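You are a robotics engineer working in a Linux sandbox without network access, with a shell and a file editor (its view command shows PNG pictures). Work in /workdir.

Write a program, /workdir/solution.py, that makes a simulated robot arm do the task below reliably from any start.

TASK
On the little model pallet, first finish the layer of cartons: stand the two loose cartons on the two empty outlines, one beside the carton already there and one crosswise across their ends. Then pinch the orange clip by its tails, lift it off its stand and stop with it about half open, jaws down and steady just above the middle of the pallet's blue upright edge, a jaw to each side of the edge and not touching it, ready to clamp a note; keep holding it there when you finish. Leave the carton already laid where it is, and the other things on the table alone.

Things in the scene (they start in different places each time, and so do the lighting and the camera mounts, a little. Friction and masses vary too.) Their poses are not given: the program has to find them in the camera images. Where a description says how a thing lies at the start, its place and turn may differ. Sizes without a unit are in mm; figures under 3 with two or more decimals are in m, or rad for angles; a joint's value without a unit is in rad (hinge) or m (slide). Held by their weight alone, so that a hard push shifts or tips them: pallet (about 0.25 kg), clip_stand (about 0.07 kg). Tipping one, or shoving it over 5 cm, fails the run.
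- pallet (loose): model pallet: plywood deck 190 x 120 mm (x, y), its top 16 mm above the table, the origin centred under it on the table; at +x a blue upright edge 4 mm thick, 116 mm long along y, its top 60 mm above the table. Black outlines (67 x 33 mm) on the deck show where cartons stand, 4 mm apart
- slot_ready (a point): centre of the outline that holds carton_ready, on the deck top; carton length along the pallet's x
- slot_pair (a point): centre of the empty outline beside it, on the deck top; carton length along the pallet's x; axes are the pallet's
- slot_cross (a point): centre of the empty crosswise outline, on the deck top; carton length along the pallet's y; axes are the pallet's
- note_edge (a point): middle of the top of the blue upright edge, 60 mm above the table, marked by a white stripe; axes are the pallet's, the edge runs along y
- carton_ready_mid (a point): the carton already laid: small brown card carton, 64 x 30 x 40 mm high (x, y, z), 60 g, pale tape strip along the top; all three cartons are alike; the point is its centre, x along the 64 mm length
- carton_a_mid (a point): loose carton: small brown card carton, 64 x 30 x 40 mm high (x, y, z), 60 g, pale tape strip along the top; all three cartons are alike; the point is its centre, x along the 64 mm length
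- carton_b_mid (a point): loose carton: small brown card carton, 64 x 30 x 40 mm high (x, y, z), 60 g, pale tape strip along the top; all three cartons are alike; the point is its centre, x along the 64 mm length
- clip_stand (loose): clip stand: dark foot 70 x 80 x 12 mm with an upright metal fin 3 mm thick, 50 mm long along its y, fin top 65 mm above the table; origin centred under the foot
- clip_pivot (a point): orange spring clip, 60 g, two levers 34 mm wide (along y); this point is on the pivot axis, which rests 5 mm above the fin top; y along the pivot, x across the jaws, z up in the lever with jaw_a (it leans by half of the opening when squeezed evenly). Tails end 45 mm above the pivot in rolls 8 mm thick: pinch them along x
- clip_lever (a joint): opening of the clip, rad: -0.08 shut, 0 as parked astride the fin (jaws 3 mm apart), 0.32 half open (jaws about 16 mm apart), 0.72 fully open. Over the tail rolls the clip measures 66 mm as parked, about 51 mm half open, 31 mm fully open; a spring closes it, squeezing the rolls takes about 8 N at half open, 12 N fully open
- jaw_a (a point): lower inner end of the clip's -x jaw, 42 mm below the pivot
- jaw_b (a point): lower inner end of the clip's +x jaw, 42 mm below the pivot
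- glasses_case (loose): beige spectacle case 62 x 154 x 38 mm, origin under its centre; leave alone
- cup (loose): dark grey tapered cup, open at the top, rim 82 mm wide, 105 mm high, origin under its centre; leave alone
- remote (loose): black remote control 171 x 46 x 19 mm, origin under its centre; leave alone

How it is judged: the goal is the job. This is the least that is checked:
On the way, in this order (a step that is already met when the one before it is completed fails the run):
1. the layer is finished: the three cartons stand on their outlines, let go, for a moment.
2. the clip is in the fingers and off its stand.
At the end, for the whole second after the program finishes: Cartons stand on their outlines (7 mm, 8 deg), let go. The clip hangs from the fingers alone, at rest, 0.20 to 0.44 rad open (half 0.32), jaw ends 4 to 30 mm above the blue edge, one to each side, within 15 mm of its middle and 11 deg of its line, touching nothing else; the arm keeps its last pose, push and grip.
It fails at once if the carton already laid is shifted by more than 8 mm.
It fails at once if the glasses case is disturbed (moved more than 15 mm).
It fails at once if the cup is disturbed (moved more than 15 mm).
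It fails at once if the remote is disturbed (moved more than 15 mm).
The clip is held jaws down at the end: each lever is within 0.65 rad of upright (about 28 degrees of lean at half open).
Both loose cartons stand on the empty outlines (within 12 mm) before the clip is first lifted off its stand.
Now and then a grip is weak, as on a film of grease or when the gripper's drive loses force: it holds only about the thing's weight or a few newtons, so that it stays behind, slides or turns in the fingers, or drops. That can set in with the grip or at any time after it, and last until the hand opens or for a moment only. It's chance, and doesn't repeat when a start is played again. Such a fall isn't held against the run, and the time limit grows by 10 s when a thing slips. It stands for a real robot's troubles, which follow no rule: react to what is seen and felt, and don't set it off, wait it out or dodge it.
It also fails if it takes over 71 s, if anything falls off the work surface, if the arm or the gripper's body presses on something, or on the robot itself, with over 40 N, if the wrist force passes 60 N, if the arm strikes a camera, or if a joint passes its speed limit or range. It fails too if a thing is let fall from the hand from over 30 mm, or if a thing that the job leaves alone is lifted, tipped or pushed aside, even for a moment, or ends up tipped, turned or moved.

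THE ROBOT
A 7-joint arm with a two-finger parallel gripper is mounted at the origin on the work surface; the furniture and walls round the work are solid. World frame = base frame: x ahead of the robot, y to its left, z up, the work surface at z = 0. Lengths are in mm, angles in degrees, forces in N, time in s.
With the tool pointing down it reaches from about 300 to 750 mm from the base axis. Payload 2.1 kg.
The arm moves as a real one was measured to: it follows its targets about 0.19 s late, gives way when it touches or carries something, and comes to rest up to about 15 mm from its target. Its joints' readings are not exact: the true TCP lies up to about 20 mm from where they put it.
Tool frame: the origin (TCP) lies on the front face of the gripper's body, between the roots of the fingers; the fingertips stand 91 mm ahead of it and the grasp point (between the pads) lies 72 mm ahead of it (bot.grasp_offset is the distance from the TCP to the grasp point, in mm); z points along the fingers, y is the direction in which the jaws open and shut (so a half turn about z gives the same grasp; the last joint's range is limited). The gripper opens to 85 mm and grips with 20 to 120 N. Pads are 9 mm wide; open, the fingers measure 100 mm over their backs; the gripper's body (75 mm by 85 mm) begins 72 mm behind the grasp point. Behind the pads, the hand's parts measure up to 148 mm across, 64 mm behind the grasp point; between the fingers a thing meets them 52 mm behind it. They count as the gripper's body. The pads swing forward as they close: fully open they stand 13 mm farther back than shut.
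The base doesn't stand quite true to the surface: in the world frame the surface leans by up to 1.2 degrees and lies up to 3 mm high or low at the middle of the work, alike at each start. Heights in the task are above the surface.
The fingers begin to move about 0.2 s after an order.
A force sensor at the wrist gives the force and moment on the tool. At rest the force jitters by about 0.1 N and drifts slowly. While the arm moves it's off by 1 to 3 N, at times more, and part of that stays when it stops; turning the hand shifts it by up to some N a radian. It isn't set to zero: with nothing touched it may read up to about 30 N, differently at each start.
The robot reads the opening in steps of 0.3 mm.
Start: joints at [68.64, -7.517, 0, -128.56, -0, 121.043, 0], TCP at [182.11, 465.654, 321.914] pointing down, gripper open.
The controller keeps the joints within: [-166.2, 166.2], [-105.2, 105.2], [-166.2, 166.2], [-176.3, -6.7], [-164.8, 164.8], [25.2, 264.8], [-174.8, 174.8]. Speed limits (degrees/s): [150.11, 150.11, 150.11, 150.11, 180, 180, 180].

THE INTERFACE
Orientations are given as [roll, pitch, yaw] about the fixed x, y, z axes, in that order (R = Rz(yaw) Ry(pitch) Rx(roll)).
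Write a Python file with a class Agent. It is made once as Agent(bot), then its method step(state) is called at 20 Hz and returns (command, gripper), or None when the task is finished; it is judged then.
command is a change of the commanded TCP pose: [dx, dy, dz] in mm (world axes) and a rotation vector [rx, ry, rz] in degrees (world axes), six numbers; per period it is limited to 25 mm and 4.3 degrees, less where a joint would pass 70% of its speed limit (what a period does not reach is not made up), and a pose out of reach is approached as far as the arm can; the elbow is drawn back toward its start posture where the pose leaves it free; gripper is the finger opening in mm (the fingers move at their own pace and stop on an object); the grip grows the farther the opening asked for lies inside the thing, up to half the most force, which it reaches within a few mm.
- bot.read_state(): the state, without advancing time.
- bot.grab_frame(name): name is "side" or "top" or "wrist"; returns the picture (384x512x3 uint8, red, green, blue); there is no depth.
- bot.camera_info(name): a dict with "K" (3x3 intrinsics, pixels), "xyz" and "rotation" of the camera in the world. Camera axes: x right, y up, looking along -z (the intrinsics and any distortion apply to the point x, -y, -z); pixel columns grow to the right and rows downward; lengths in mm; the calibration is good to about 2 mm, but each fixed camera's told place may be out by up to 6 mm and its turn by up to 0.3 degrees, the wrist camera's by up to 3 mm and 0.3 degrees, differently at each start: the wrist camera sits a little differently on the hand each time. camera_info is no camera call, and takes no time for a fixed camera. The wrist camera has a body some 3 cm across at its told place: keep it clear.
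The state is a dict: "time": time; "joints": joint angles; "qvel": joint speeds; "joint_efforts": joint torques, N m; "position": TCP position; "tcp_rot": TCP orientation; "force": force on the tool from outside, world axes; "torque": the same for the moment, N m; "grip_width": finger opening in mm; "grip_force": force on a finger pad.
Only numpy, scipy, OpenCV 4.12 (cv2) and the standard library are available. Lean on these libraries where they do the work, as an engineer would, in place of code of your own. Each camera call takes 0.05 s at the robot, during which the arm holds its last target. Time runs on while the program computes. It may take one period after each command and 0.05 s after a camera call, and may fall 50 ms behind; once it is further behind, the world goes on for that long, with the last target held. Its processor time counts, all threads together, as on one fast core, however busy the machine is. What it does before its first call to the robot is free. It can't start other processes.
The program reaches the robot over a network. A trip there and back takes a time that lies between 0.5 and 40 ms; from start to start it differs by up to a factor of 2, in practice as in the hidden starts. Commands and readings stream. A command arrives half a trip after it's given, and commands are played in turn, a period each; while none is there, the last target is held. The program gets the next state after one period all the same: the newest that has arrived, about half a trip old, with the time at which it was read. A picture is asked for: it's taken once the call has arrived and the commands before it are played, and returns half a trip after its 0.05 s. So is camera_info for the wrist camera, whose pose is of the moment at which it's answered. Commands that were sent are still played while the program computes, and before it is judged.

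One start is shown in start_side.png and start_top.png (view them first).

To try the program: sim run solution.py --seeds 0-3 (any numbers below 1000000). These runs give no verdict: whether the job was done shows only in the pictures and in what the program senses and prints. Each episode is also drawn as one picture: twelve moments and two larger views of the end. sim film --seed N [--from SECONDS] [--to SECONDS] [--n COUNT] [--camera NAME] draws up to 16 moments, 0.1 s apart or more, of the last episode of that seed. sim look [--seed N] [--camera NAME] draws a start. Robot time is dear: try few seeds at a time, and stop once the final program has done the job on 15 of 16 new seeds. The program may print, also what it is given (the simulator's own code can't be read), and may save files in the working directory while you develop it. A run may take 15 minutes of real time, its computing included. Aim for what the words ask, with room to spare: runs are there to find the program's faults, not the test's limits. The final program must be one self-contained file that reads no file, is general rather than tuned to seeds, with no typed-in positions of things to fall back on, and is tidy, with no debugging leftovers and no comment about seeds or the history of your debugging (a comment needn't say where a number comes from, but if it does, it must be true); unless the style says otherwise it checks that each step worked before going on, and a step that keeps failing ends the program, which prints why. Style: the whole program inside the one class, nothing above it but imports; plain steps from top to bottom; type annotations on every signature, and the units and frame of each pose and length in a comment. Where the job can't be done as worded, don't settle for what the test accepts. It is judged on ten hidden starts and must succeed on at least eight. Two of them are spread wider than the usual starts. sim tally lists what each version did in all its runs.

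View /workdir/start_side.png

View /workdir/start_top.png

```bash
cd /workdir; ls -la; sim --help; sim run --help; sim look --help; sim film --help; python3 -c "import sys,numpy,scipy,cv2;print(sys.version,numpy.__version__,scipy.__version__,cv2.__version__)"; nproc; pip list 2>/dev/null
```

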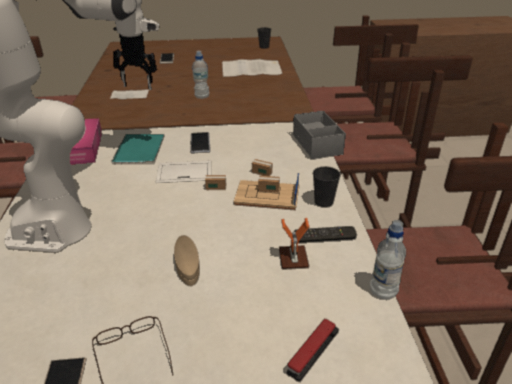

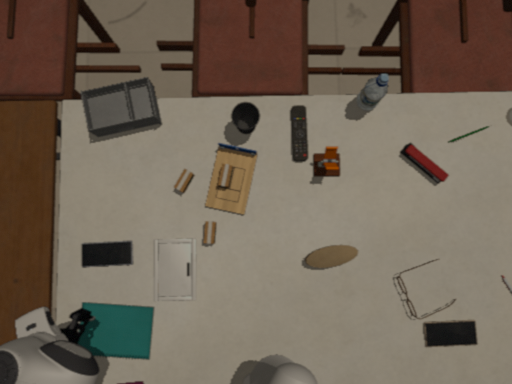

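```text
total 452
drwxr-xr-x  3 agent agent   4096 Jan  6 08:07 .
drwxr-xr-x 23 root  root    4096 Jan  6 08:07 ..
drwxr-xr-x  2 agent agent   4096 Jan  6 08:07 pics
-rw-r--r--  1 agent agent 244285 Jan  1  1970 start_side.png
-rw-r--r--  1 agent agent 201075 Jan  1  1970 start_top.png
usage: sim [-h] {run,look,film,tally} ...

positional arguments:
  {run,look,film,tally}

options:
  -h, --help            show this help message and exit
usage: sim run [-h] [--seeds SEEDS] [--film] program

positional arguments:
  program

options:
  -h, --help     show this help message and exit
  --seeds SEEDS
  --film
usage: sim look [-h] [--seed SEED] [--camera CAMERA]

options:
  -h, --help       show this help message and exit
  --seed SEED
  --camera CAMERA
usage: sim film [-h] [--seed SEED] [--from START] [--to STOP] [--n N]
                [--camera CAMERA]

options:
  -h, --help       show this help message and exit
  --seed SEED
  --from START
  --to STOP
  --n N
  --camera CAMERA
3.13.15 (main, Aug  5 2026, 12:25:43) [GCC 15.3.0] 2.3.5 1.16.1 4.12.0
4
```

```bash
cd /workdir; for s in 0 1 2 3; do sim look --seed $s; done; sim look --seed 0 --camera wrist; ls -la pics; sim tally
```

```text
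picture: /workdir/pics/look_1.png
picture: /workdir/pics/look_2.png
picture: /workdir/pics/look_3.png
picture: /workdir/pics/look_4.png
picture: /workdir/pics/look_5.png
total 1308
drwxr-xr-x 2 agent agent   4096 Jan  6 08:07 .
drwxr-xr-x 3 agent agent   4096 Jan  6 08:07 ..
-rw-r--r-- 1 agent agent 244269 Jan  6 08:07 look_1.png
-rw-r--r-- 1 agent agent 247415 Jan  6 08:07 look_2.png
-rw-r--r-- 1 agent agent 248230 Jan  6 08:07 look_3.png
-rw-r--r-- 1 agent agent 247102 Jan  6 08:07 look_4.png
-rw-r--r-- 1 agent agent 332207 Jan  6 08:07 look_5.png
no runs yet
```

```bash
cd /workdir; for s in 0 1 2 3 4 5 6 7 8 9 10 11; do sim look --seed $s --camera top; done; python3 -c "
import cv2,numpy as np
ims=[cv2.imread(f'pics/look_{i}.png') for i in range(6,18)]
print(ims[0].shape)
cv2.imwrite('m.png',np.vstack([np.hstack(ims[i*3:i*3+3]) for i in range(4)]))
ims=[cv2.imread(f'pics/look_{i}.png') for i in range(1,5)]
cv2.imwrite('m2.png',np.vstack([np.hstack(ims[i*2:i*2+2]) for i in range(2)]))
"
```

View /workdir/m.png

View /workdir/m2.png

View /workdir/pics/look_5.png

```text
picture: /workdir/pics/look_6.png
picture: /workdir/pics/look_7.png
picture: /workdir/pics/look_8.png
picture: /workdir/pics/look_9.png
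picture: /workdir/pics/look_10.png
picture: /workdir/pics/look_11.png
picture: /workdir/pics/look_12.png
picture: /workdir/pics/look_13.png
picture: /workdir/pics/look_14.png
picture: /workdir/pics/look_15.png
picture: /workdir/pics/look_16.png
picture: /workdir/pics/look_17.png
(384, 512, 3)
```

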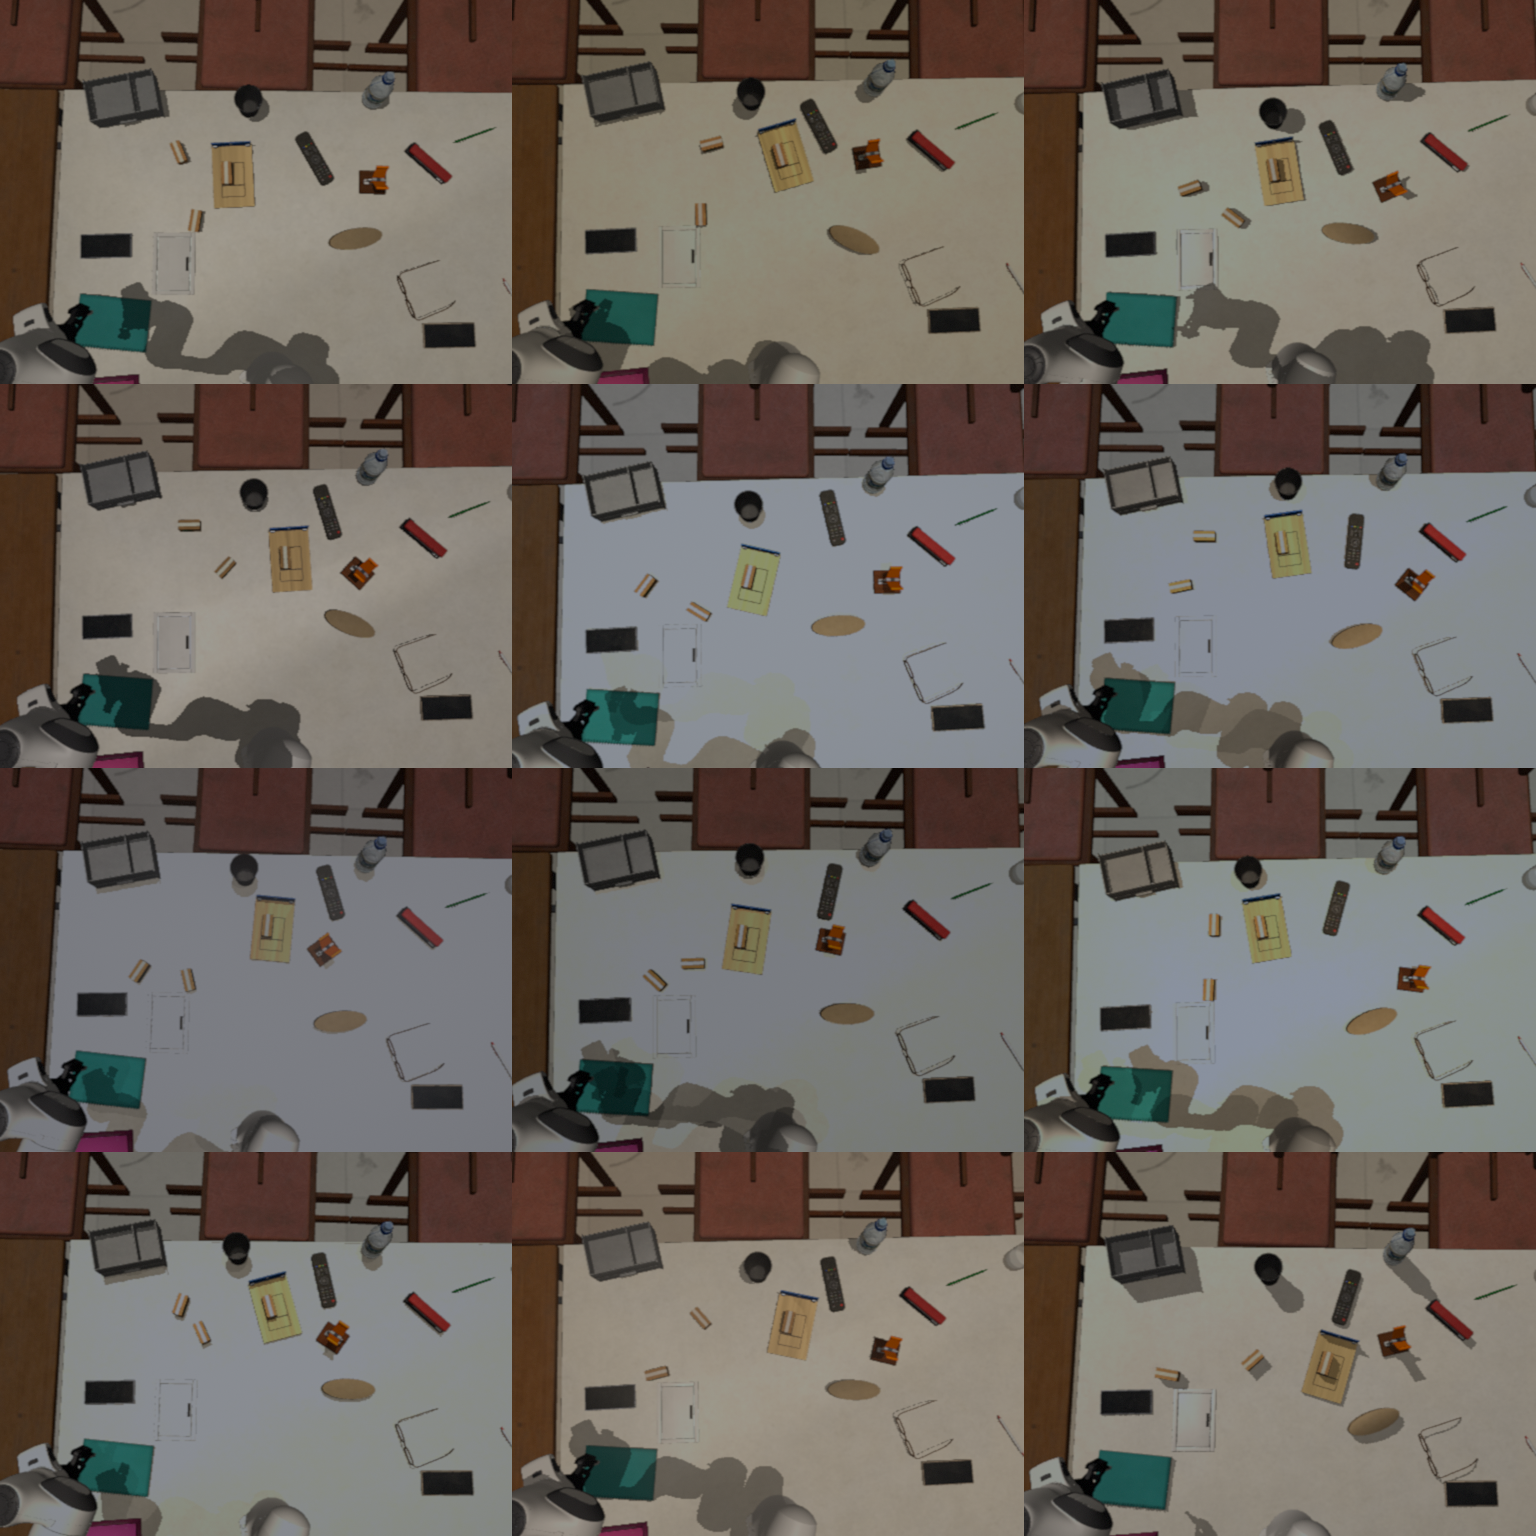

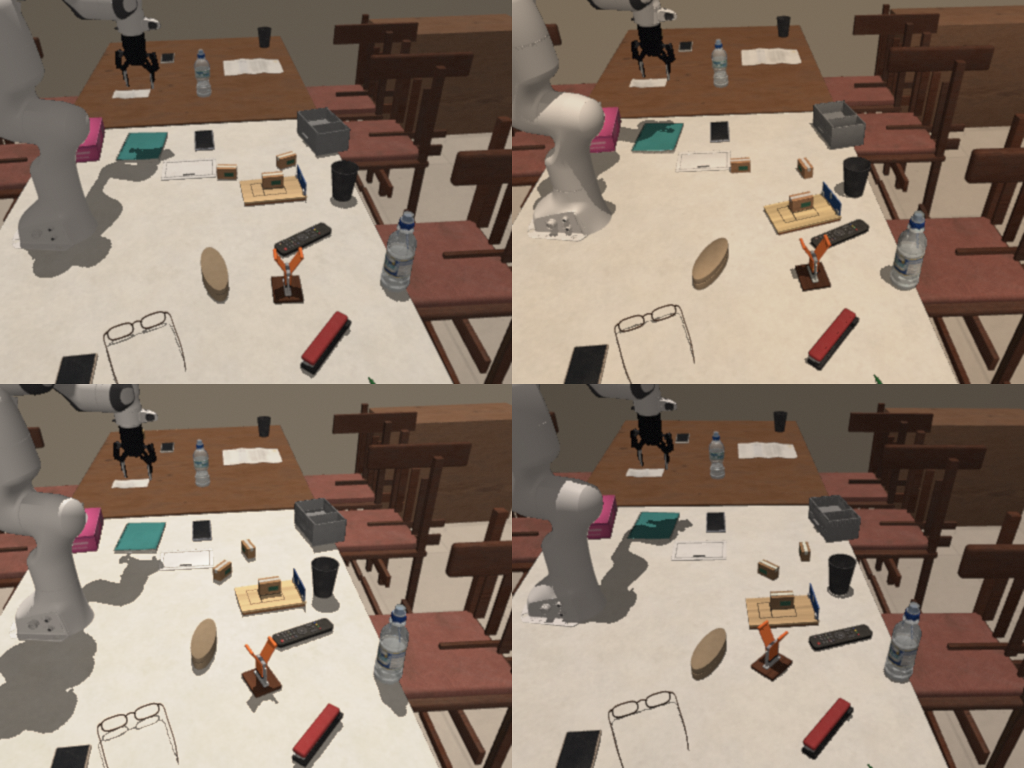

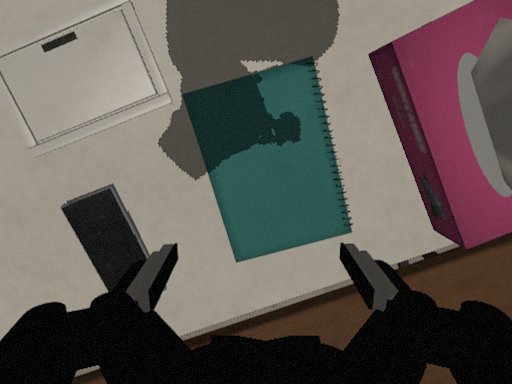

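```bash
cd /workdir; mkdir -p dev data; cat > dev/p0.py <<'E'
import numpy as np, cv2, pickle, os
class Agent:
    def __init__(s,bot):
        s.bot=bot
        np.set_printoptions(precision=3,suppress=True)
        print(os.getcwd(), [a for a in dir(bot) if not a.startswith('_')], bot.grasp_offset)
        print(bot.read_state())
        for n in ('top','side','wrist'):
            print(n,bot.camera_info(n))
    def step(s,st):
        print(st)
        return None
E
sim run dev/p0.py --seeds 0-1
```

```text
seed 0: ran (1.31 s)
  peaks (forces smoothed over 0.04 s; joint_speed as a share of its limit): {'wrist_N': 0.04, 'joint_speed': 0.0}
  printed:
    /workdir ['PlanningError', 'camera_info', 'grab_frame', 'grasp_offset', 'read_state'] 71.9
    {'time': 0.0, 'joints': array([  68.64 ,   -7.571,    0.   , -128.642,   -0.   ,  121.04 ,
              0.   ]), 'qvel': array([-0.062, -0.005, -0.037,  0.029,  0.025,  0.088, -0.01 ]), 'joint_efforts': array([ -0.388, -26.572,  -0.525,  23.126,   0.669,   2.377,   0.07 ]), 'position': array([181.935, 465.208, 321.72 ]), 'tcp_rot': array([180.   ,   0.031,  68.64 ]), 'force': array([  5.04 ,   9.827, -16.469]), 'torque': array([ 0.249, -0.311, -0.112]), 'grip_force': 0.0, 'grip_width': 85.475}
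    top {'K': array([[463.484,   0.   , 257.113],
           [  0.   , 463.484, 190.564],
           [  0.   ,   0.   ,   1.   ]]), 'xyz': array([ 414.533,   36.574, 1381.849]), 'rotation': array([  5.175,   0.371, -89.849])}
    side {'K': array([[464.188,   0.   , 253.387],
           [  0.   , 464.188, 191.384],
           [  0.   ,   0.   ,   1.   ]]), 'xyz': array([  440.009, -1071.625,   789.146]), 'rotation': array([56.814,  1.818, -5.056])}
    wrist {'K': array([[325.03 ,   0.   , 252.21 ],
           [  0.   , 325.03 , 190.931],
           [  0.   ,   0.   ,   1.   ]]), 'xyz': array([157.58 , 397.167, 402.656]), 'rotation': array([-14.862,  -0.033, 158.59 ])}
    {'time': 0.0083, 'joints': array([  68.64 ,   -7.571,    0.   , -128.642,    0.   ,  121.04 ,
              0.   ]), 'qvel': array([-0.011,  0.002,  0.002,  0.051, -0.085,  0.01 ,  0.001]), 'joint_efforts': array([ -0.354, -26.582,  -0.531,  23.123,   0.701,   2.366,   0.102]), 'position': array([181.933, 465.21 , 321.72 ]), 'tcp_rot': array([-180.   ,    0.031,   68.641]), 'force': array([  4.896,   9.795, -16.467]), 'torque': array([ 0.247, -0.318, -0.103]), 'grip_force': 0.0, 'grip_width': 85.475}
seed 1: ran (1.3 s)
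  peaks (forces smoothed over 0.04 s; joint_speed as a share of its limit): {'wrist_N': 0.04, 'joint_speed': 0.0}
  printed:
    /workdir ['PlanningError', 'camera_info', 'grab_frame', 'grasp_offset', 'read_state'] 71.9
    {'time': 0.0, 'joints': array([  68.64 ,   -7.571,    0.   , -128.642,    0.   ,  121.04 ,
             -0.   ]), 'qvel': array([-0.054,  0.015,  0.068,  0.076,  0.032,  0.047,  0.006]), 'joint_efforts': array([ -0.384, -26.54 ,  -0.51 ,  23.164,   0.697,   2.389,   0.069]), 'position': array([181.935, 465.208, 321.719]), 'tcp_rot': array([-180.   ,    0.031,   68.64 ]), 'force': array([ 1.502, -9.269, -4.244]), 'torque': array([-0.104,  0.026, -0.11 ]), 'grip_force': 0.0, 'grip_width': 85.475}
    top {'K': array([[463.484,   0.   , 257.113],
           [  0.   , 463.484, 190.564],
           [  0.   ,   0.   ,   1.   ]]), 'xyz': array([ 414.258,   25.921, 1377.28 ]), 'rotation': array([  3.76 ,   0.167, -91.103])}
    side {'K': array([[464.188,   0.   , 253.387],
           [  0.   , 464.188, 191.384],
           [  0.   ,   0.   ,   1.   ]]), 'xyz': array([  457.856, -1066.824,   812.186]), 'rotation': array([54.982,  1.223, -3.915])}
    wrist {'K': array([[325.03 ,   0.   , 252.21 ],
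           [  0.   , 325.03 , 190.931],
           [  0.   ,   0.   ,   1.   ]]), 'xyz': array([157.58 , 397.167, 402.656]), 'rotation': array([-14.862,  -0.033, 158.59 ])}
    {'time': 0.0, 'joints': array([  68.64 ,   -7.571,    0.   , -128.642,    0.   ,  121.04 ,
             -0.   ]), 'qvel': array([-0.054,  0.015,  0.068,  0.076,  0.032,  0.047,  0.006]), 'joint_efforts': array([ -0.384, -26.54 ,  -0.51 ,  23.164,   0.697,   2.389,   0.069]), 'position': array([181.935, 465.208, 321.719]), 'tcp_rot': array([-180.   ,    0.031,   68.64 ]), 'force': array([ 1.502, -9.269, -4.244]), 'torque': array([-0.104,  0.026, -0.11 ]), 'grip_force': 0.0, 'grip_width': 85.475}
2 run
```

```bash
cd /workdir; mkdir -p data/top data/wr; for s in $(seq 0 59); do f=$(sim look --seed $s --camera top | awk '{print $2}'); mv $f data/top/$s.png; done; python3 -c "
import cv2,numpy as np
ims=[cv2.imread(f'data/top/{i}.png')[60:280,110:450] for i in range(12,42)]
cv2.imwrite('m.png',np.vstack([np.hstack(ims[i*5:i*5+5]) for i in range(6)]))
ims=[cv2.resize(cv2.imread(f'data/top/{i}.png')[80:260,130:410],None,fx=3,fy=3,interpolation=cv2.INTER_CUBIC) for i in (0,4,6,11)]
cv2.imwrite('m2.png',np.vstack([np.hstack(ims[i*2:i*2+2]) for i in range(2)]))
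"; ls pics
```

View /workdir/m.png

View /workdir/m2.png

```text
look_1.png
look_10.png
look_11.png
look_12.png
look_13.png
look_14.png
look_15.png
look_16.png
look_17.png
look_2.png
look_3.png
look_4.png
look_5.png
look_6.png
look_7.png
look_8.png
look_9.png
```

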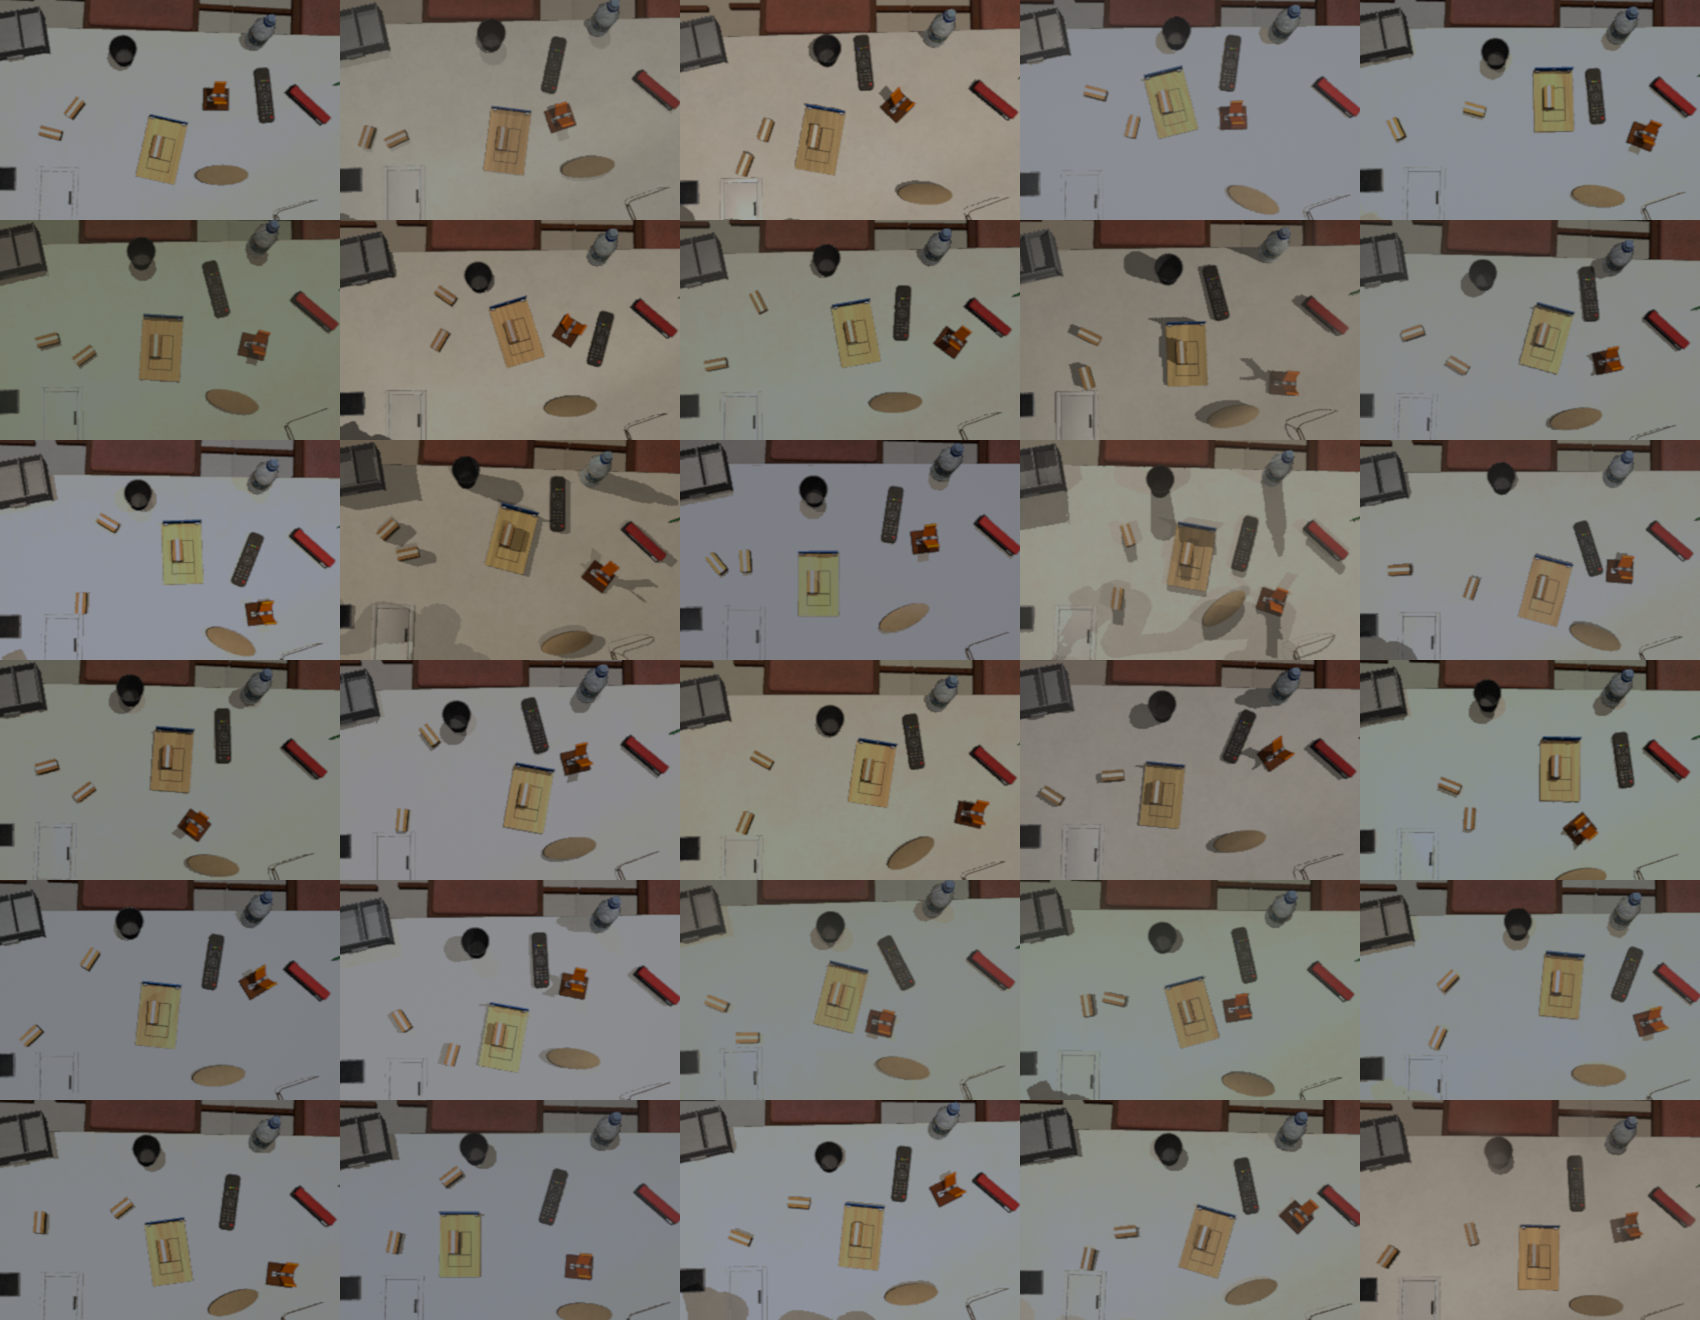

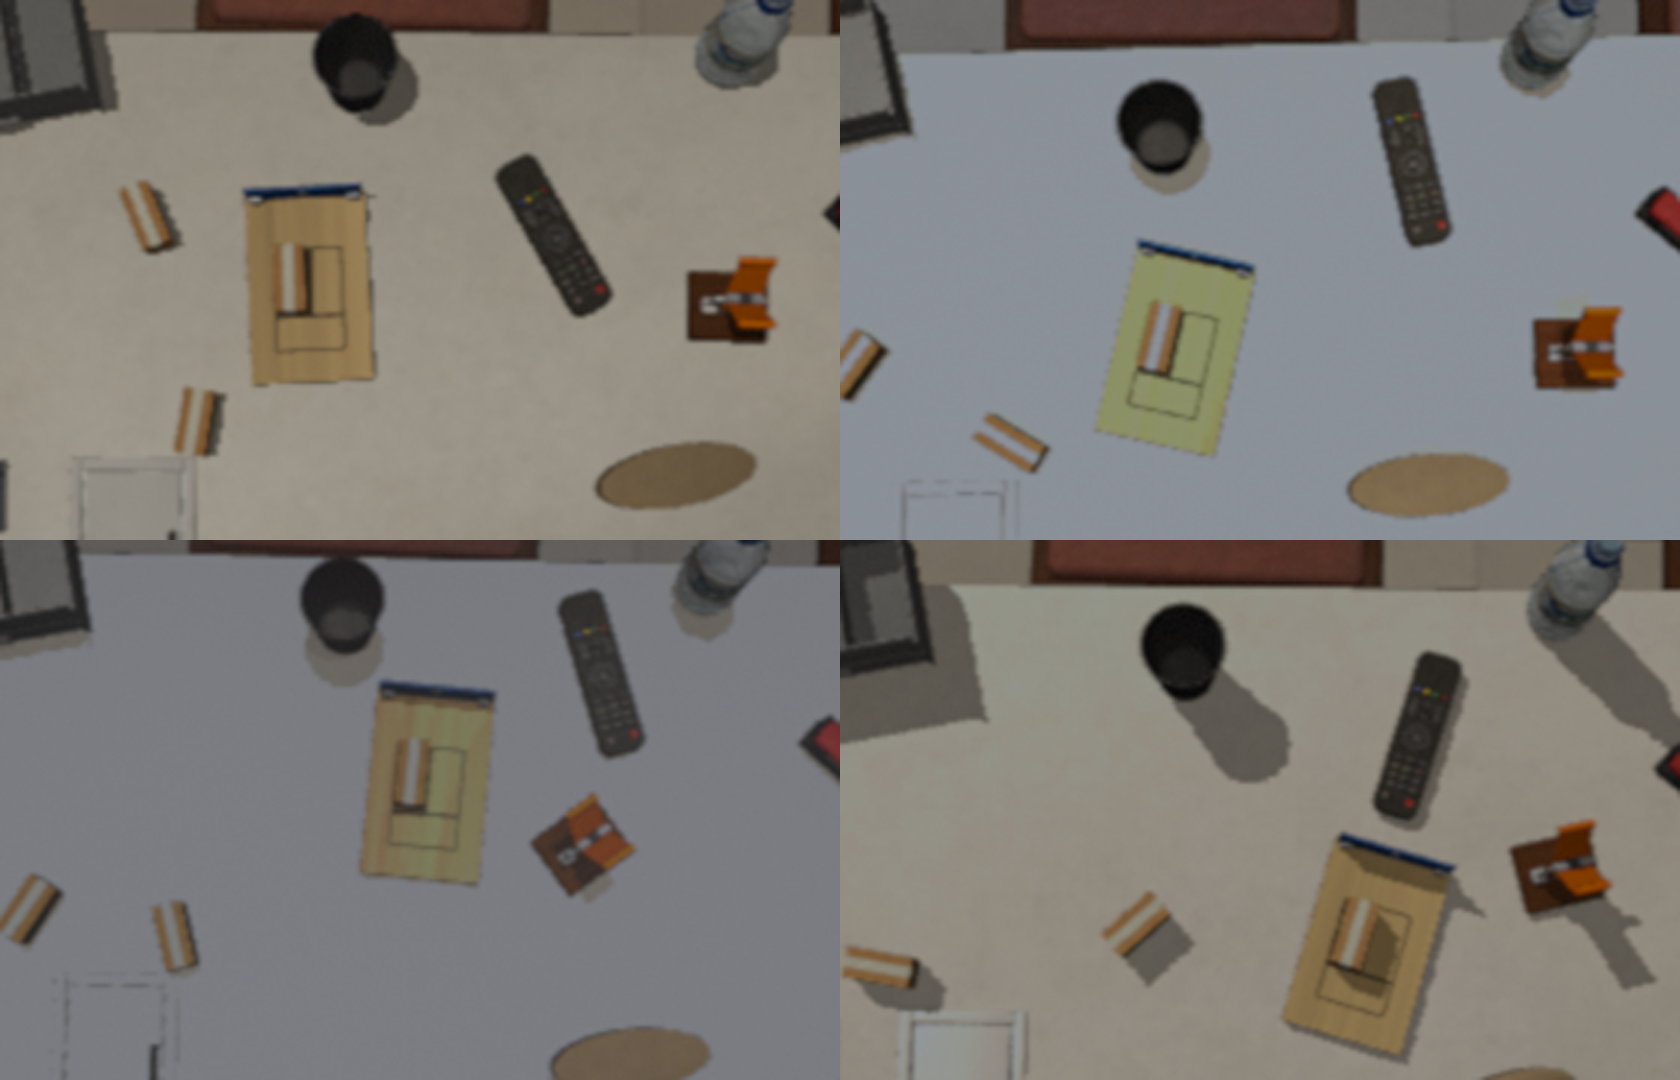

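```bash
cd /workdir; cat > dev/c0.py <<'E'
import cv2,numpy as np
from scipy.spatial.transform import Rotation as Rot
K=np.array([[463.484,0,257.113],[0,463.484,190.564],[0,0,1]]);C=np.array([414.4,31,1380]);R=Rot.from_euler('xyz',[4.4,0.2,-90.4],degrees=True).as_matrix()@np.diag([1,-1,-1])
def rect(im,z):
    A=np.array([[0,-2,850],[-2,0,450],[0,0,z]])-np.outer(C,[0,0,1])
    return cv2.warpPerspective(im,K@R.T@A,(450,300),flags=cv2.INTER_CUBIC|cv2.WARP_INVERSE_MAP)
rows=[]
for s in (0,4,6,11,17,27,41):
    im=rect(cv2.imread(f'data/top/{s}.png'),40)
    L=np.log(im.astype(np.float32)+4);L-=np.median(L.reshape(-1,3),0)
    a=L[...,2]-L[...,0]; b=L[...,2]-L[...,1]
    g=lambda v:cv2.cvtColor(np.clip(v,0,255).astype(np.uint8),cv2.COLOR_GRAY2BGR)
    rows.append(np.hstack([im,g(a*120+80),g(b*200+60),g(L[...,2]*120+128)])[20:250])
cv2.imwrite('m.png',np.vstack(rows))
E
python3 dev/c0.py
```

View /workdir/m.png

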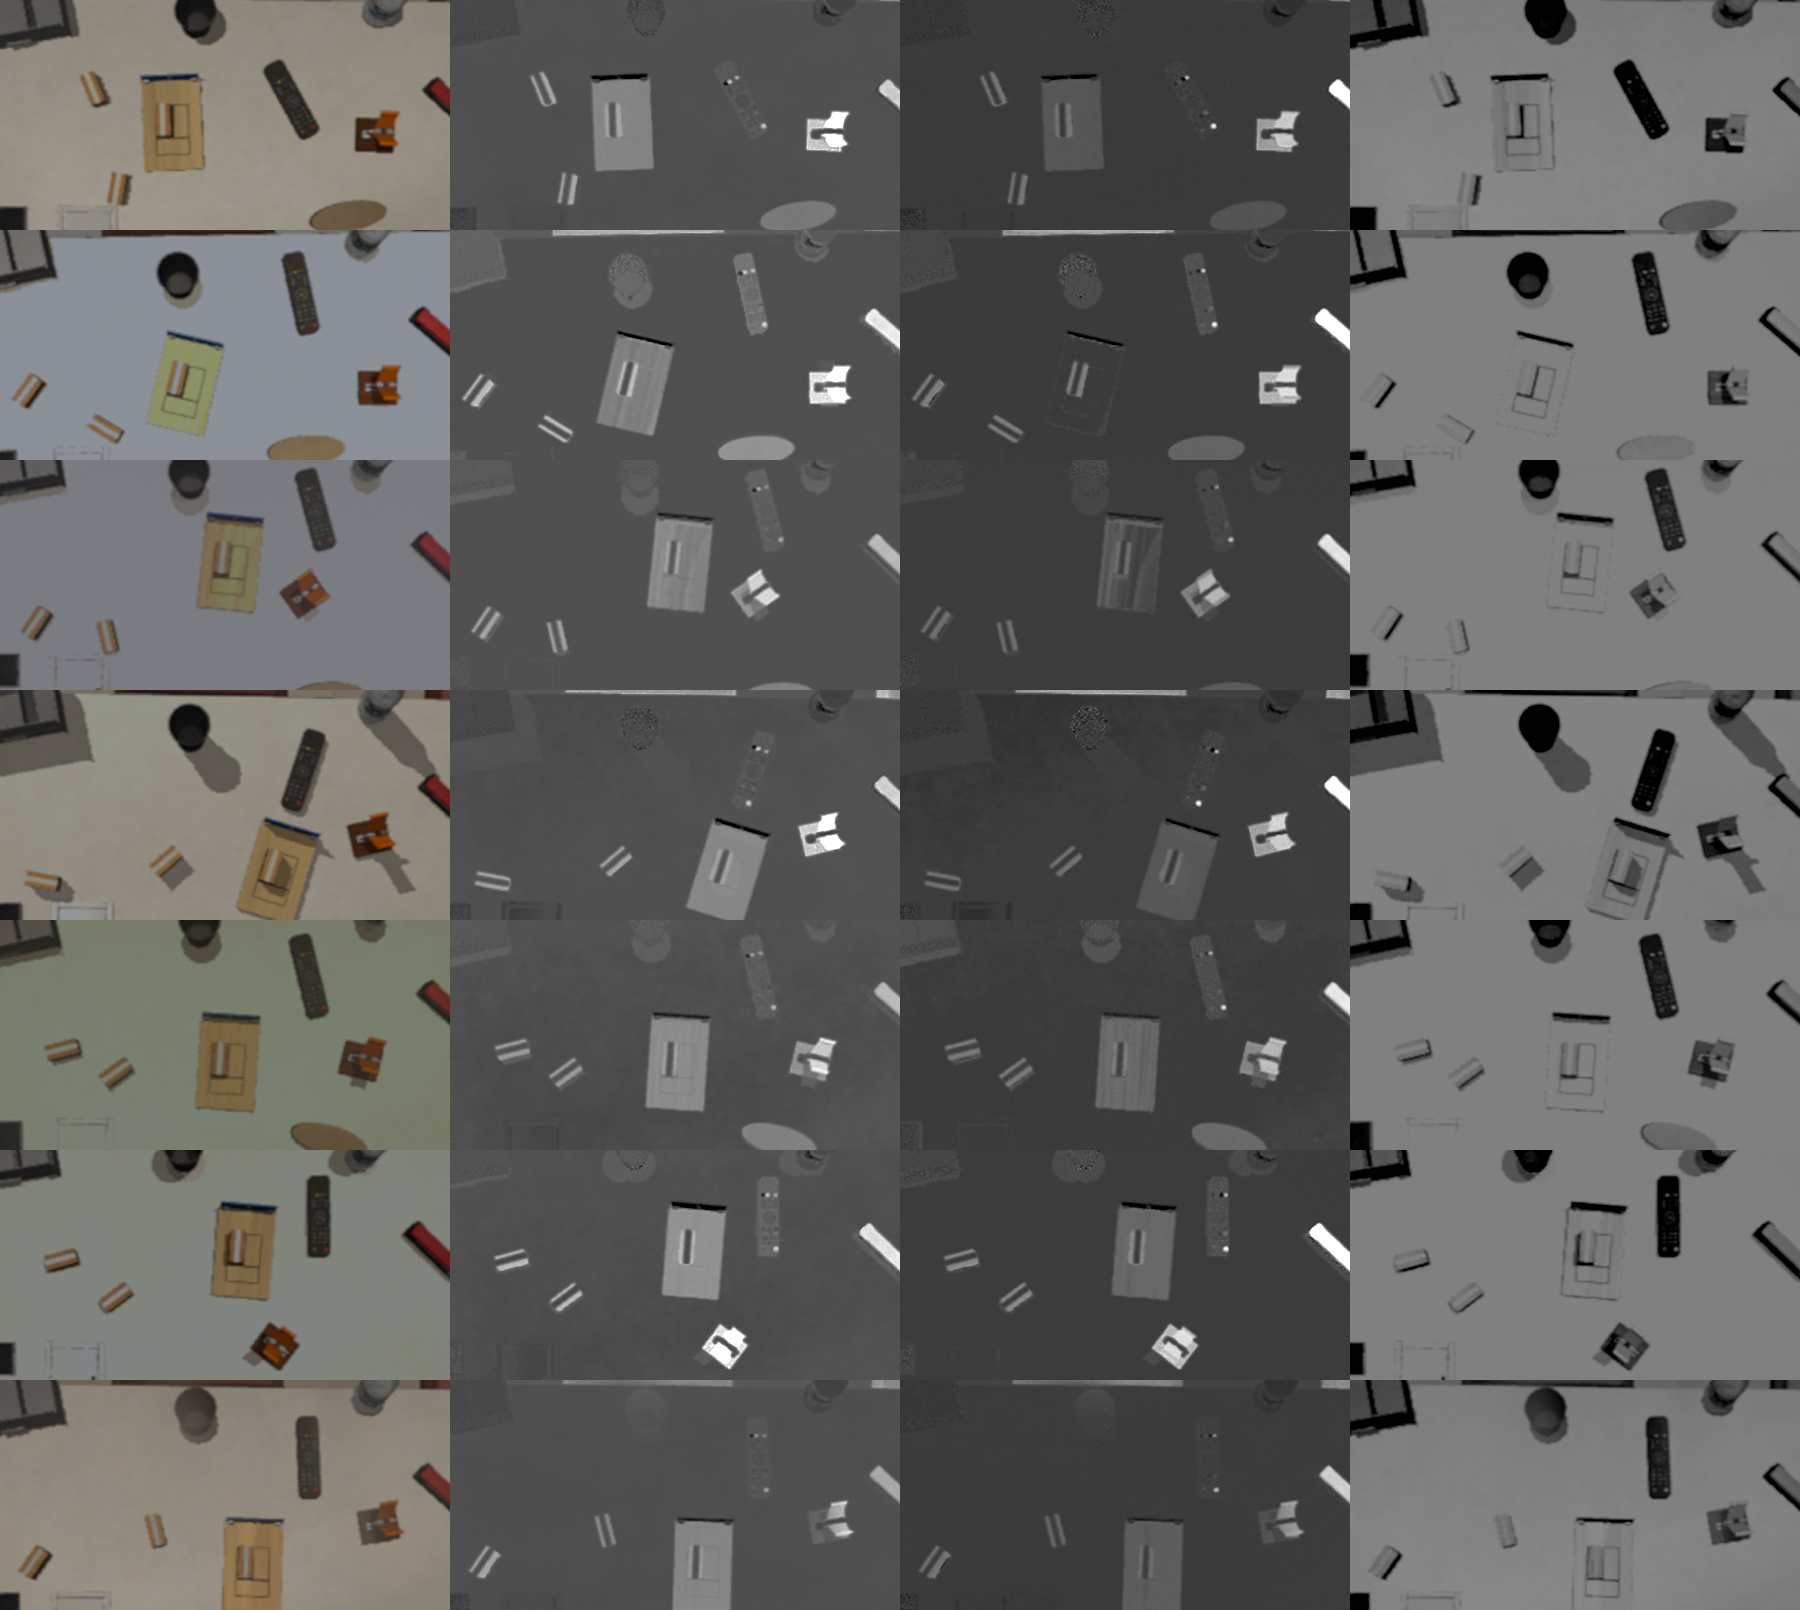

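```bash
cd /workdir; cat > dev/coarse.py <<'E'
import cv2,numpy as np
from scipy.spatial.transform import Rotation as Rot
def rect(im,K,C,R,z):
    A=np.array([[0,-2.5,870],[-2.5,0,500],[0,0,z]])-np.outer(C,[0,0,1])
    return cv2.warpPerspective(im,K@R.T@A,(400,260),flags=cv2.INTER_CUBIC|cv2.WARP_INVERSE_MAP)
def best(F,rects,size,angs,n=1):
    top=np.full(F.shape,-9,np.float32);arg=np.zeros(F.shape)
    h=int(size/2.5)
    u=(h-np.arange(2*h+1))*2.5;X,Y=np.meshgrid(u,u,indexing='ij')
    P=cv2.copyMakeBorder(F,h,h,h,h,cv2.BORDER_REPLICATE)
    for a in angs:
        c,s=np.cos(np.radians(a)),np.sin(np.radians(a));x,y=c*X+s*Y,-s*X+c*Y
        T=np.zeros(X.shape,np.float32)
        for cx,cy,lx,ly,v in rects:
            w=np.clip((lx/2-abs(x-cx))/3+.5,0,1)*np.clip((ly/2-abs(y-cy))/3+.5,0,1)
            T+=(v-T)*w
        m=cv2.matchTemplate(P,T,cv2.TM_CCOEFF_NORMED)
        arg[m>top]=a;top=np.maximum(top,m)
    out=[]
    for i in range(n):
        r,c=np.unravel_index(top.argmax(),top.shape);out.append((870-2.5*r,500-2.5*c,arg[r,c],float(top[r,c])));cv2.circle(top,(int(c),int(r)),14,-9,-1)
    return out
def feats(im):
    L=np.log(im.astype(np.float32)+8);L-=np.median(L.reshape(-1,3),0)
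    return L
def coarse(im,K,C,R):
    L=feats(rect(im,K,C,R,16));w=np.clip(L[...,0]-L[...,2],-.6,.7)
    p=best(w,[(0,0,190,120,1),(96,0,8,116,-1)],125,range(0,360,6))
    L=feats(rect(im,K,C,R,40));w=np.clip(L[...,0]-L[...,2],0.1,1)
    c=best(w,[(0,0,64,30,1),(0,0,64,11,0.1)],42,range(0,180,10),4)
    L=feats(rect(im,K,C,R,85));w=np.clip(np.minimum(L[...,0]-L[...,1],2*(L[...,1]-L[...,2]))-.3,0,.5)*np.exp(np.minimum(L[...,0],0))
    k=best(w,[(0,0,66,36,1),(0,0,12,36,0)],55,range(0,180,10),2)
    return p,c,k
if __name__=='__main__':
    K=np.array([[463.484,0,257.113],[0,463.484,190.564],[0,0,1]]);C=np.array([414.4,31,1380]);R=Rot.from_euler('xyz',[4.4,0.2,-90.4],degrees=True).as_matrix()@np.diag([1,-1,-1])
    import time
    for s in range(60):
        t=time.time()
        r=coarse(cv2.imread(f'data/top/{s}.png')[...,::-1].copy(),K,C,R)
        print(s,' | '.join(' '.join('(%d %d %d %.2f)'%q for q in o) for o in r),'%.2f'%(time.time()-t))
E
python3 dev/coarse.py
```

```text
0 (565 107 0 0.91) | (632 265 20 0.89) (435 215 170 0.87) (620 -440 50 0.62) (387 -282 90 0.54) | (795 -255 20 1.00) (765 -195 40 1.00) 0.22
1 (620 -12 18 0.93) | (450 235 0 0.91) (657 205 100 0.84) (660 -412 50 0.62) (607 -472 50 0.58) | (712 -445 130 1.00) (707 -365 100 1.00) 0.21
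2 (572 40 6 0.93) | (440 175 50 0.90) (527 302 110 0.88) (652 -415 50 0.62) (870 -400 0 0.58) | (767 -327 120 1.00) (767 -410 10 1.00) 0.22
3 (562 -62 6 0.92) | (665 232 90 0.86) (540 130 140 0.86) (645 -425 50 0.61) (867 -415 0 0.54) | (765 -350 30 1.00) (725 -350 40 1.00) 0.22
4 (502 80 348 0.94) | (412 240 60 0.94) (490 395 140 0.80) (622 -410 50 0.65) (572 -470 50 0.62) | (805 452 10 1.00) (802 487 150 1.00) 0.21
5 (605 17 6 0.93) | (487 327 100 0.94) (632 260 90 0.88) (635 -410 50 0.65) (850 -397 0 0.64) | (802 -157 60 1.00) (797 -207 70 1.00) 0.21
6 (605 -10 354 0.92) | (457 237 10 0.91) (485 380 150 0.89) (552 -172 40 0.61) (632 -417 50 0.58) | (805 -317 70 1.00) (792 -165 10 1.00) 0.20
7 (577 102 354 0.93) | (507 257 90 0.90) (457 367 50 0.89) (652 -400 50 0.64) (602 -457 50 0.62) | (657 -307 130 1.00) (627 -332 150 1.00) 0.21
8 (607 77 12 0.93) | (617 230 0 0.90) (430 247 0 0.87) (852 -387 0 0.66) (635 -407 50 0.65) | (812 492 20 1.00) (802 -175 20 1.00) 0.21
9 (620 -17 12 0.91) | (547 197 20 0.88) (630 260 160 0.84) (630 -435 50 0.63) (750 -300 90 0.58) | (797 -207 20 1.00) (782 -322 130 1.00) 0.22
10 (567 -32 348 0.93) | (590 235 40 0.90) (432 362 100 0.90) (645 -390 50 0.59) (600 -442 50 0.56) | (795 -290 110 1.00) (577 -405 120 1.00) 0.21
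11 (445 -107 342 0.95) | (470 117 130 0.92) (427 362 80 0.91) (607 -430 50 0.61) (552 -495 60 0.53) | (780 -175 120 1.00) (780 -270 100 1.00) 0.20
12 (460 -5 348 0.91) | (587 247 140 0.86) (515 317 80 0.85) (617 -410 50 0.60) (565 -462 50 0.59) | (797 -170 140 1.00) (795 -207 110 1.00) 0.21
13 (487 -22 354 0.93) | (497 300 110 0.88) (502 387 160 0.87) (660 -435 50 0.59) (417 -292 90 0.54) | (810 -470 50 1.00) (647 -345 60 1.00) 0.20
14 (490 57 348 0.94) | (522 215 160 0.88) (422 275 160 0.87) (630 -422 50 0.62) (577 -490 60 0.54) | (807 -462 30 1.00) (805 -497 10 1.00) 0.22
15 (602 25 12 0.89) | (530 137 170 0.92) (632 245 70 0.88) (637 -435 50 0.60) (772 47 30 0.57) | (812 -255 160 1.00) (810 -215 110 1.00) 0.21
16 (607 -100 0 0.91) | (582 130 70 0.87) (522 357 30 0.86) (640 -422 50 0.64) (857 -415 0 0.62) | (810 -202 130 1.00) (810 -240 10 1.00) 0.22
17 (527 -5 354 0.95) | (552 325 100 0.89) (507 217 130 0.88) (655 -430 50 0.60) (540 -292 160 0.56) | (490 -357 0 1.00) (470 -92 160 1.00) 0.20
18 (570 -50 18 0.90) | (550 175 150 0.89) (680 155 50 0.87) (635 -425 50 0.61) (350 -162 80 0.53) | (792 -215 150 1.00) (785 -270 140 1.00) 0.20
19 (567 -50 12 0.91) | (482 360 100 0.92) (662 237 30 0.90) (637 -407 50 0.62) (855 -397 0 0.60) | (805 -155 30 1.00) (785 -260 60 1.00) 0.21
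20 (507 -20 0 0.93) | (442 270 20 0.89) (562 262 60 0.89) (640 -405 50 0.58) (422 -320 0 0.57) | (420 -310 0 0.71) (460 -310 0 0.58) 0.22
21 (555 -80 342 0.93) | (477 177 60 0.92) (575 310 110 0.91) (602 -405 50 0.60) (552 -457 50 0.58) | (787 -160 20 1.00) (780 -200 50 1.00) 0.23
22 (570 -67 0 0.93) | (660 150 60 0.93) (425 227 0 0.86) (607 -420 50 0.63) (360 420 0 0.60) | (790 -187 0 1.00) (787 -227 20 1.00) 0.21
23 (610 -37 342 0.92) | (570 267 100 0.91) (642 325 130 0.80) (625 -400 50 0.59) (575 -452 50 0.57) | (775 -157 40 1.00) (762 -195 120 1.00) 0.21
24 (480 62 0 0.94) | (540 357 40 0.93) (547 275 0 0.87) (645 -437 50 0.65) (867 -427 0 0.59) | (757 95 100 1.00) (732 142 150 1.00) 0.21
25 (557 -35 348 0.92) | (622 150 20 0.93) (437 182 170 0.90) (432 -285 160 0.57) (627 -407 50 0.55) | (810 -177 0 1.00) (810 -245 80 1.00) 0.20
26 (457 -75 342 0.89) | (470 140 160 0.90) (522 350 90 0.88) (627 -415 50 0.59) (525 -310 0 0.56) | (805 -170 170 1.00) (805 -252 80 1.00) 0.19
27 (607 -37 354 0.93) | (517 217 130 0.86) (592 327 100 0.81) (632 -400 50 0.61) (582 -455 50 0.59) | (812 -182 160 1.00) (805 -272 0 1.00) 0.20
28 (495 -85 348 0.89) | (680 202 40 0.91) (435 282 0 0.84) (645 -400 50 0.62) (595 -457 50 0.60) | (810 -200 30 1.00) (810 -237 100 1.00) 0.19
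29 (567 -97 348 0.92) | (610 225 60 0.93) (427 275 160 0.89) (615 -422 50 0.61) (580 -82 170 0.58) | (787 -255 80 1.00) (787 -295 50 1.00) 0.20
30 (502 50 354 0.93) | (505 370 60 0.89) (565 195 90 0.87) (635 -425 50 0.59) (852 -417 0 0.56) | (810 -185 130 1.00) (805 -267 30 1.00) 0.20
31 (577 -120 0 0.93) | (535 202 70 0.90) (440 145 0 0.87) (630 -407 50 0.62) (582 -460 50 0.60) | (802 -155 140 1.00) (800 -190 120 1.00) 0.20
32 (505 5 354 0.93) | (672 202 150 0.88) (450 372 130 0.87) (627 -405 50 0.64) (577 -462 50 0.62) | (802 -235 20 1.00) (800 -157 40 1.00) 0.20
33 (437 -10 348 0.92) | (492 285 30 0.90) (392 140 160 0.90) (612 -435 50 0.64) (565 -495 60 0.54) | (807 482 10 1.00) (807 442 50 1.00) 0.19
34 (560 -2 348 0.82) | (442 267 90 0.96) (542 357 70 0.95) (725 62 30 0.61) (660 -420 50 0.58) | (787 -120 90 1.00) (567 -335 20 1.00) 0.19
35 (512 -35 12 0.90) | (537 270 10 0.91) (552 187 80 0.90) (625 -420 50 0.58) (575 -475 50 0.56) | (605 -290 50 1.00) (595 -332 120 1.00) 0.20
36 (592 -125 354 0.94) | (607 210 140 0.87) (440 240 160 0.86) (620 -435 50 0.59) (487 -395 20 0.55) | (807 475 0 1.00) (807 422 100 1.00) 0.19
37 (455 -27 6 0.93) | (587 110 130 0.88) (545 350 0 0.81) (610 -425 50 0.63) (587 -202 0 0.58) | (790 -182 100 1.00) (790 -250 60 1.00) 0.20
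38 (477 115 0 0.96) | (680 140 130 0.90) (487 307 170 0.89) (732 27 160 0.62) (617 -437 50 0.60) | (800 -185 90 1.00) (797 -247 0 1.00) 0.20
39 (497 -65 354 0.94) | (500 290 70 0.92) (602 120 80 0.86) (652 -432 50 0.64) (870 -422 0 0.61) | (767 -340 150 1.00) (732 -385 40 1.00) 0.19
40 (487 -80 342 0.95) | (517 157 100 0.86) (440 265 170 0.85) (575 -367 130 0.62) (615 -450 50 0.59) | (790 -207 160 1.00) (787 -327 160 1.00) 0.20
41 (437 -55 0 0.94) | (510 140 10 0.89) (447 382 150 0.81) (607 -422 50 0.58) (532 -327 10 0.57) | (797 -195 40 1.00) (785 -255 30 1.00) 0.19
42 (500 -50 0 0.96) | (390 190 10 0.91) (562 292 160 0.87) (650 90 90 0.58) (385 -367 130 0.58) | (785 -195 160 1.00) (780 -160 160 1.00) 0.19
43 (592 -25 6 0.94) | (530 242 0 0.94) (630 205 50 0.94) (647 -417 50 0.64) (870 -402 0 0.62) | (767 -445 130 1.00) (765 -352 100 1.00) 0.19
44 (555 67 18 0.93) | (442 257 160 0.84) (552 325 160 0.79) (637 -432 50 0.62) (857 -420 0 0.56) | (637 -340 20 1.00) (637 -377 90 1.00) 0.20
45 (472 -60 354 0.94) | (472 345 50 0.91) (572 342 90 0.89) (622 -412 50 0.61) (572 -470 50 0.57) | (810 377 30 1.00) (790 -155 120 1.00) 0.20
46 (615 42 0 0.93) | (390 165 160 0.91) (557 280 70 0.88) (870 -417 0 0.61) (655 -435 50 0.60) | (732 -460 30 1.00) (697 -30 0 1.00) 0.20
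47 (597 67 342 0.93) | (497 227 50 0.93) (582 210 40 0.92) (657 -437 50 0.64) (615 -490 60 0.55) | (767 -87 20 1.00) (767 -125 90 1.00) 0.20
48 (532 -55 6 0.92) | (477 197 0 0.93) (542 122 120 0.86) (625 -415 50 0.62) (577 -470 50 0.57) | (807 470 100 1.00) (797 -160 170 1.00) 0.20
49 (502 -75 354 0.95) | (497 282 90 0.88) (630 290 110 0.88) (470 -315 0 0.58) (612 -435 50 0.57) | (795 -207 150 1.00) (787 -250 20 1.00) 0.20
50 (462 -57 354 0.94) | (487 200 10 0.89) (485 335 90 0.87) (617 -425 50 0.60) (260 -222 120 0.53) | (797 -250 20 1.00) (785 -285 10 1.00) 0.20
51 (545 -55 354 0.93) | (397 195 120 0.94) (700 162 60 0.85) (852 -395 0 0.64) (632 -402 50 0.63) | (807 -185 20 1.00) (805 -245 60 1.00) 0.20
52 (607 -60 0 0.93) | (507 202 100 0.91) (680 165 150 0.86) (630 -412 50 0.60) (582 -467 50 0.57) | (800 -157 100 1.00) (765 -160 130 1.00) 0.20
53 (532 60 12 0.93) | (500 335 10 0.85) (577 262 90 0.83) (630 -445 50 0.62) (852 -442 0 0.56) | (805 -287 90 1.00) (802 -330 140 1.00) 0.20
54 (575 72 0 0.89) | (557 182 10 0.93) (472 290 80 0.89) (622 -412 50 0.55) (575 -345 20 0.55) | (807 -185 20 1.00) (772 -122 30 1.00) 0.21
55 (602 -5 6 0.93) | (475 222 140 0.87) (607 167 90 0.84) (640 -402 50 0.62) (592 -457 50 0.61) | (805 -185 160 1.00) (795 -232 10 1.00) 0.21
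56 (445 70 348 0.93) | (427 277 10 0.87) (660 227 90 0.80) (635 -402 50 0.60) (587 -457 50 0.58) | (810 -160 170 1.00) (810 -197 150 1.00) 0.20
57 (532 -130 0 0.86) | (517 200 0 0.93) (482 335 110 0.89) (615 -437 50 0.63) (570 -492 60 0.54) | (802 475 60 1.00) (785 -230 120 1.00) 0.22
58 (472 127 6 0.91) | (447 245 20 0.92) (625 242 50 0.88) (592 -327 140 0.61) (317 -237 120 0.55) | (667 -390 0 1.00) (665 -425 130 1.00) 0.21
59 (595 22 354 0.79) | (467 167 20 0.93) (535 285 10 0.87) (622 -395 50 0.63) (572 -452 50 0.61) | (795 -160 40 1.00) (787 -207 10 1.00) 0.21
```

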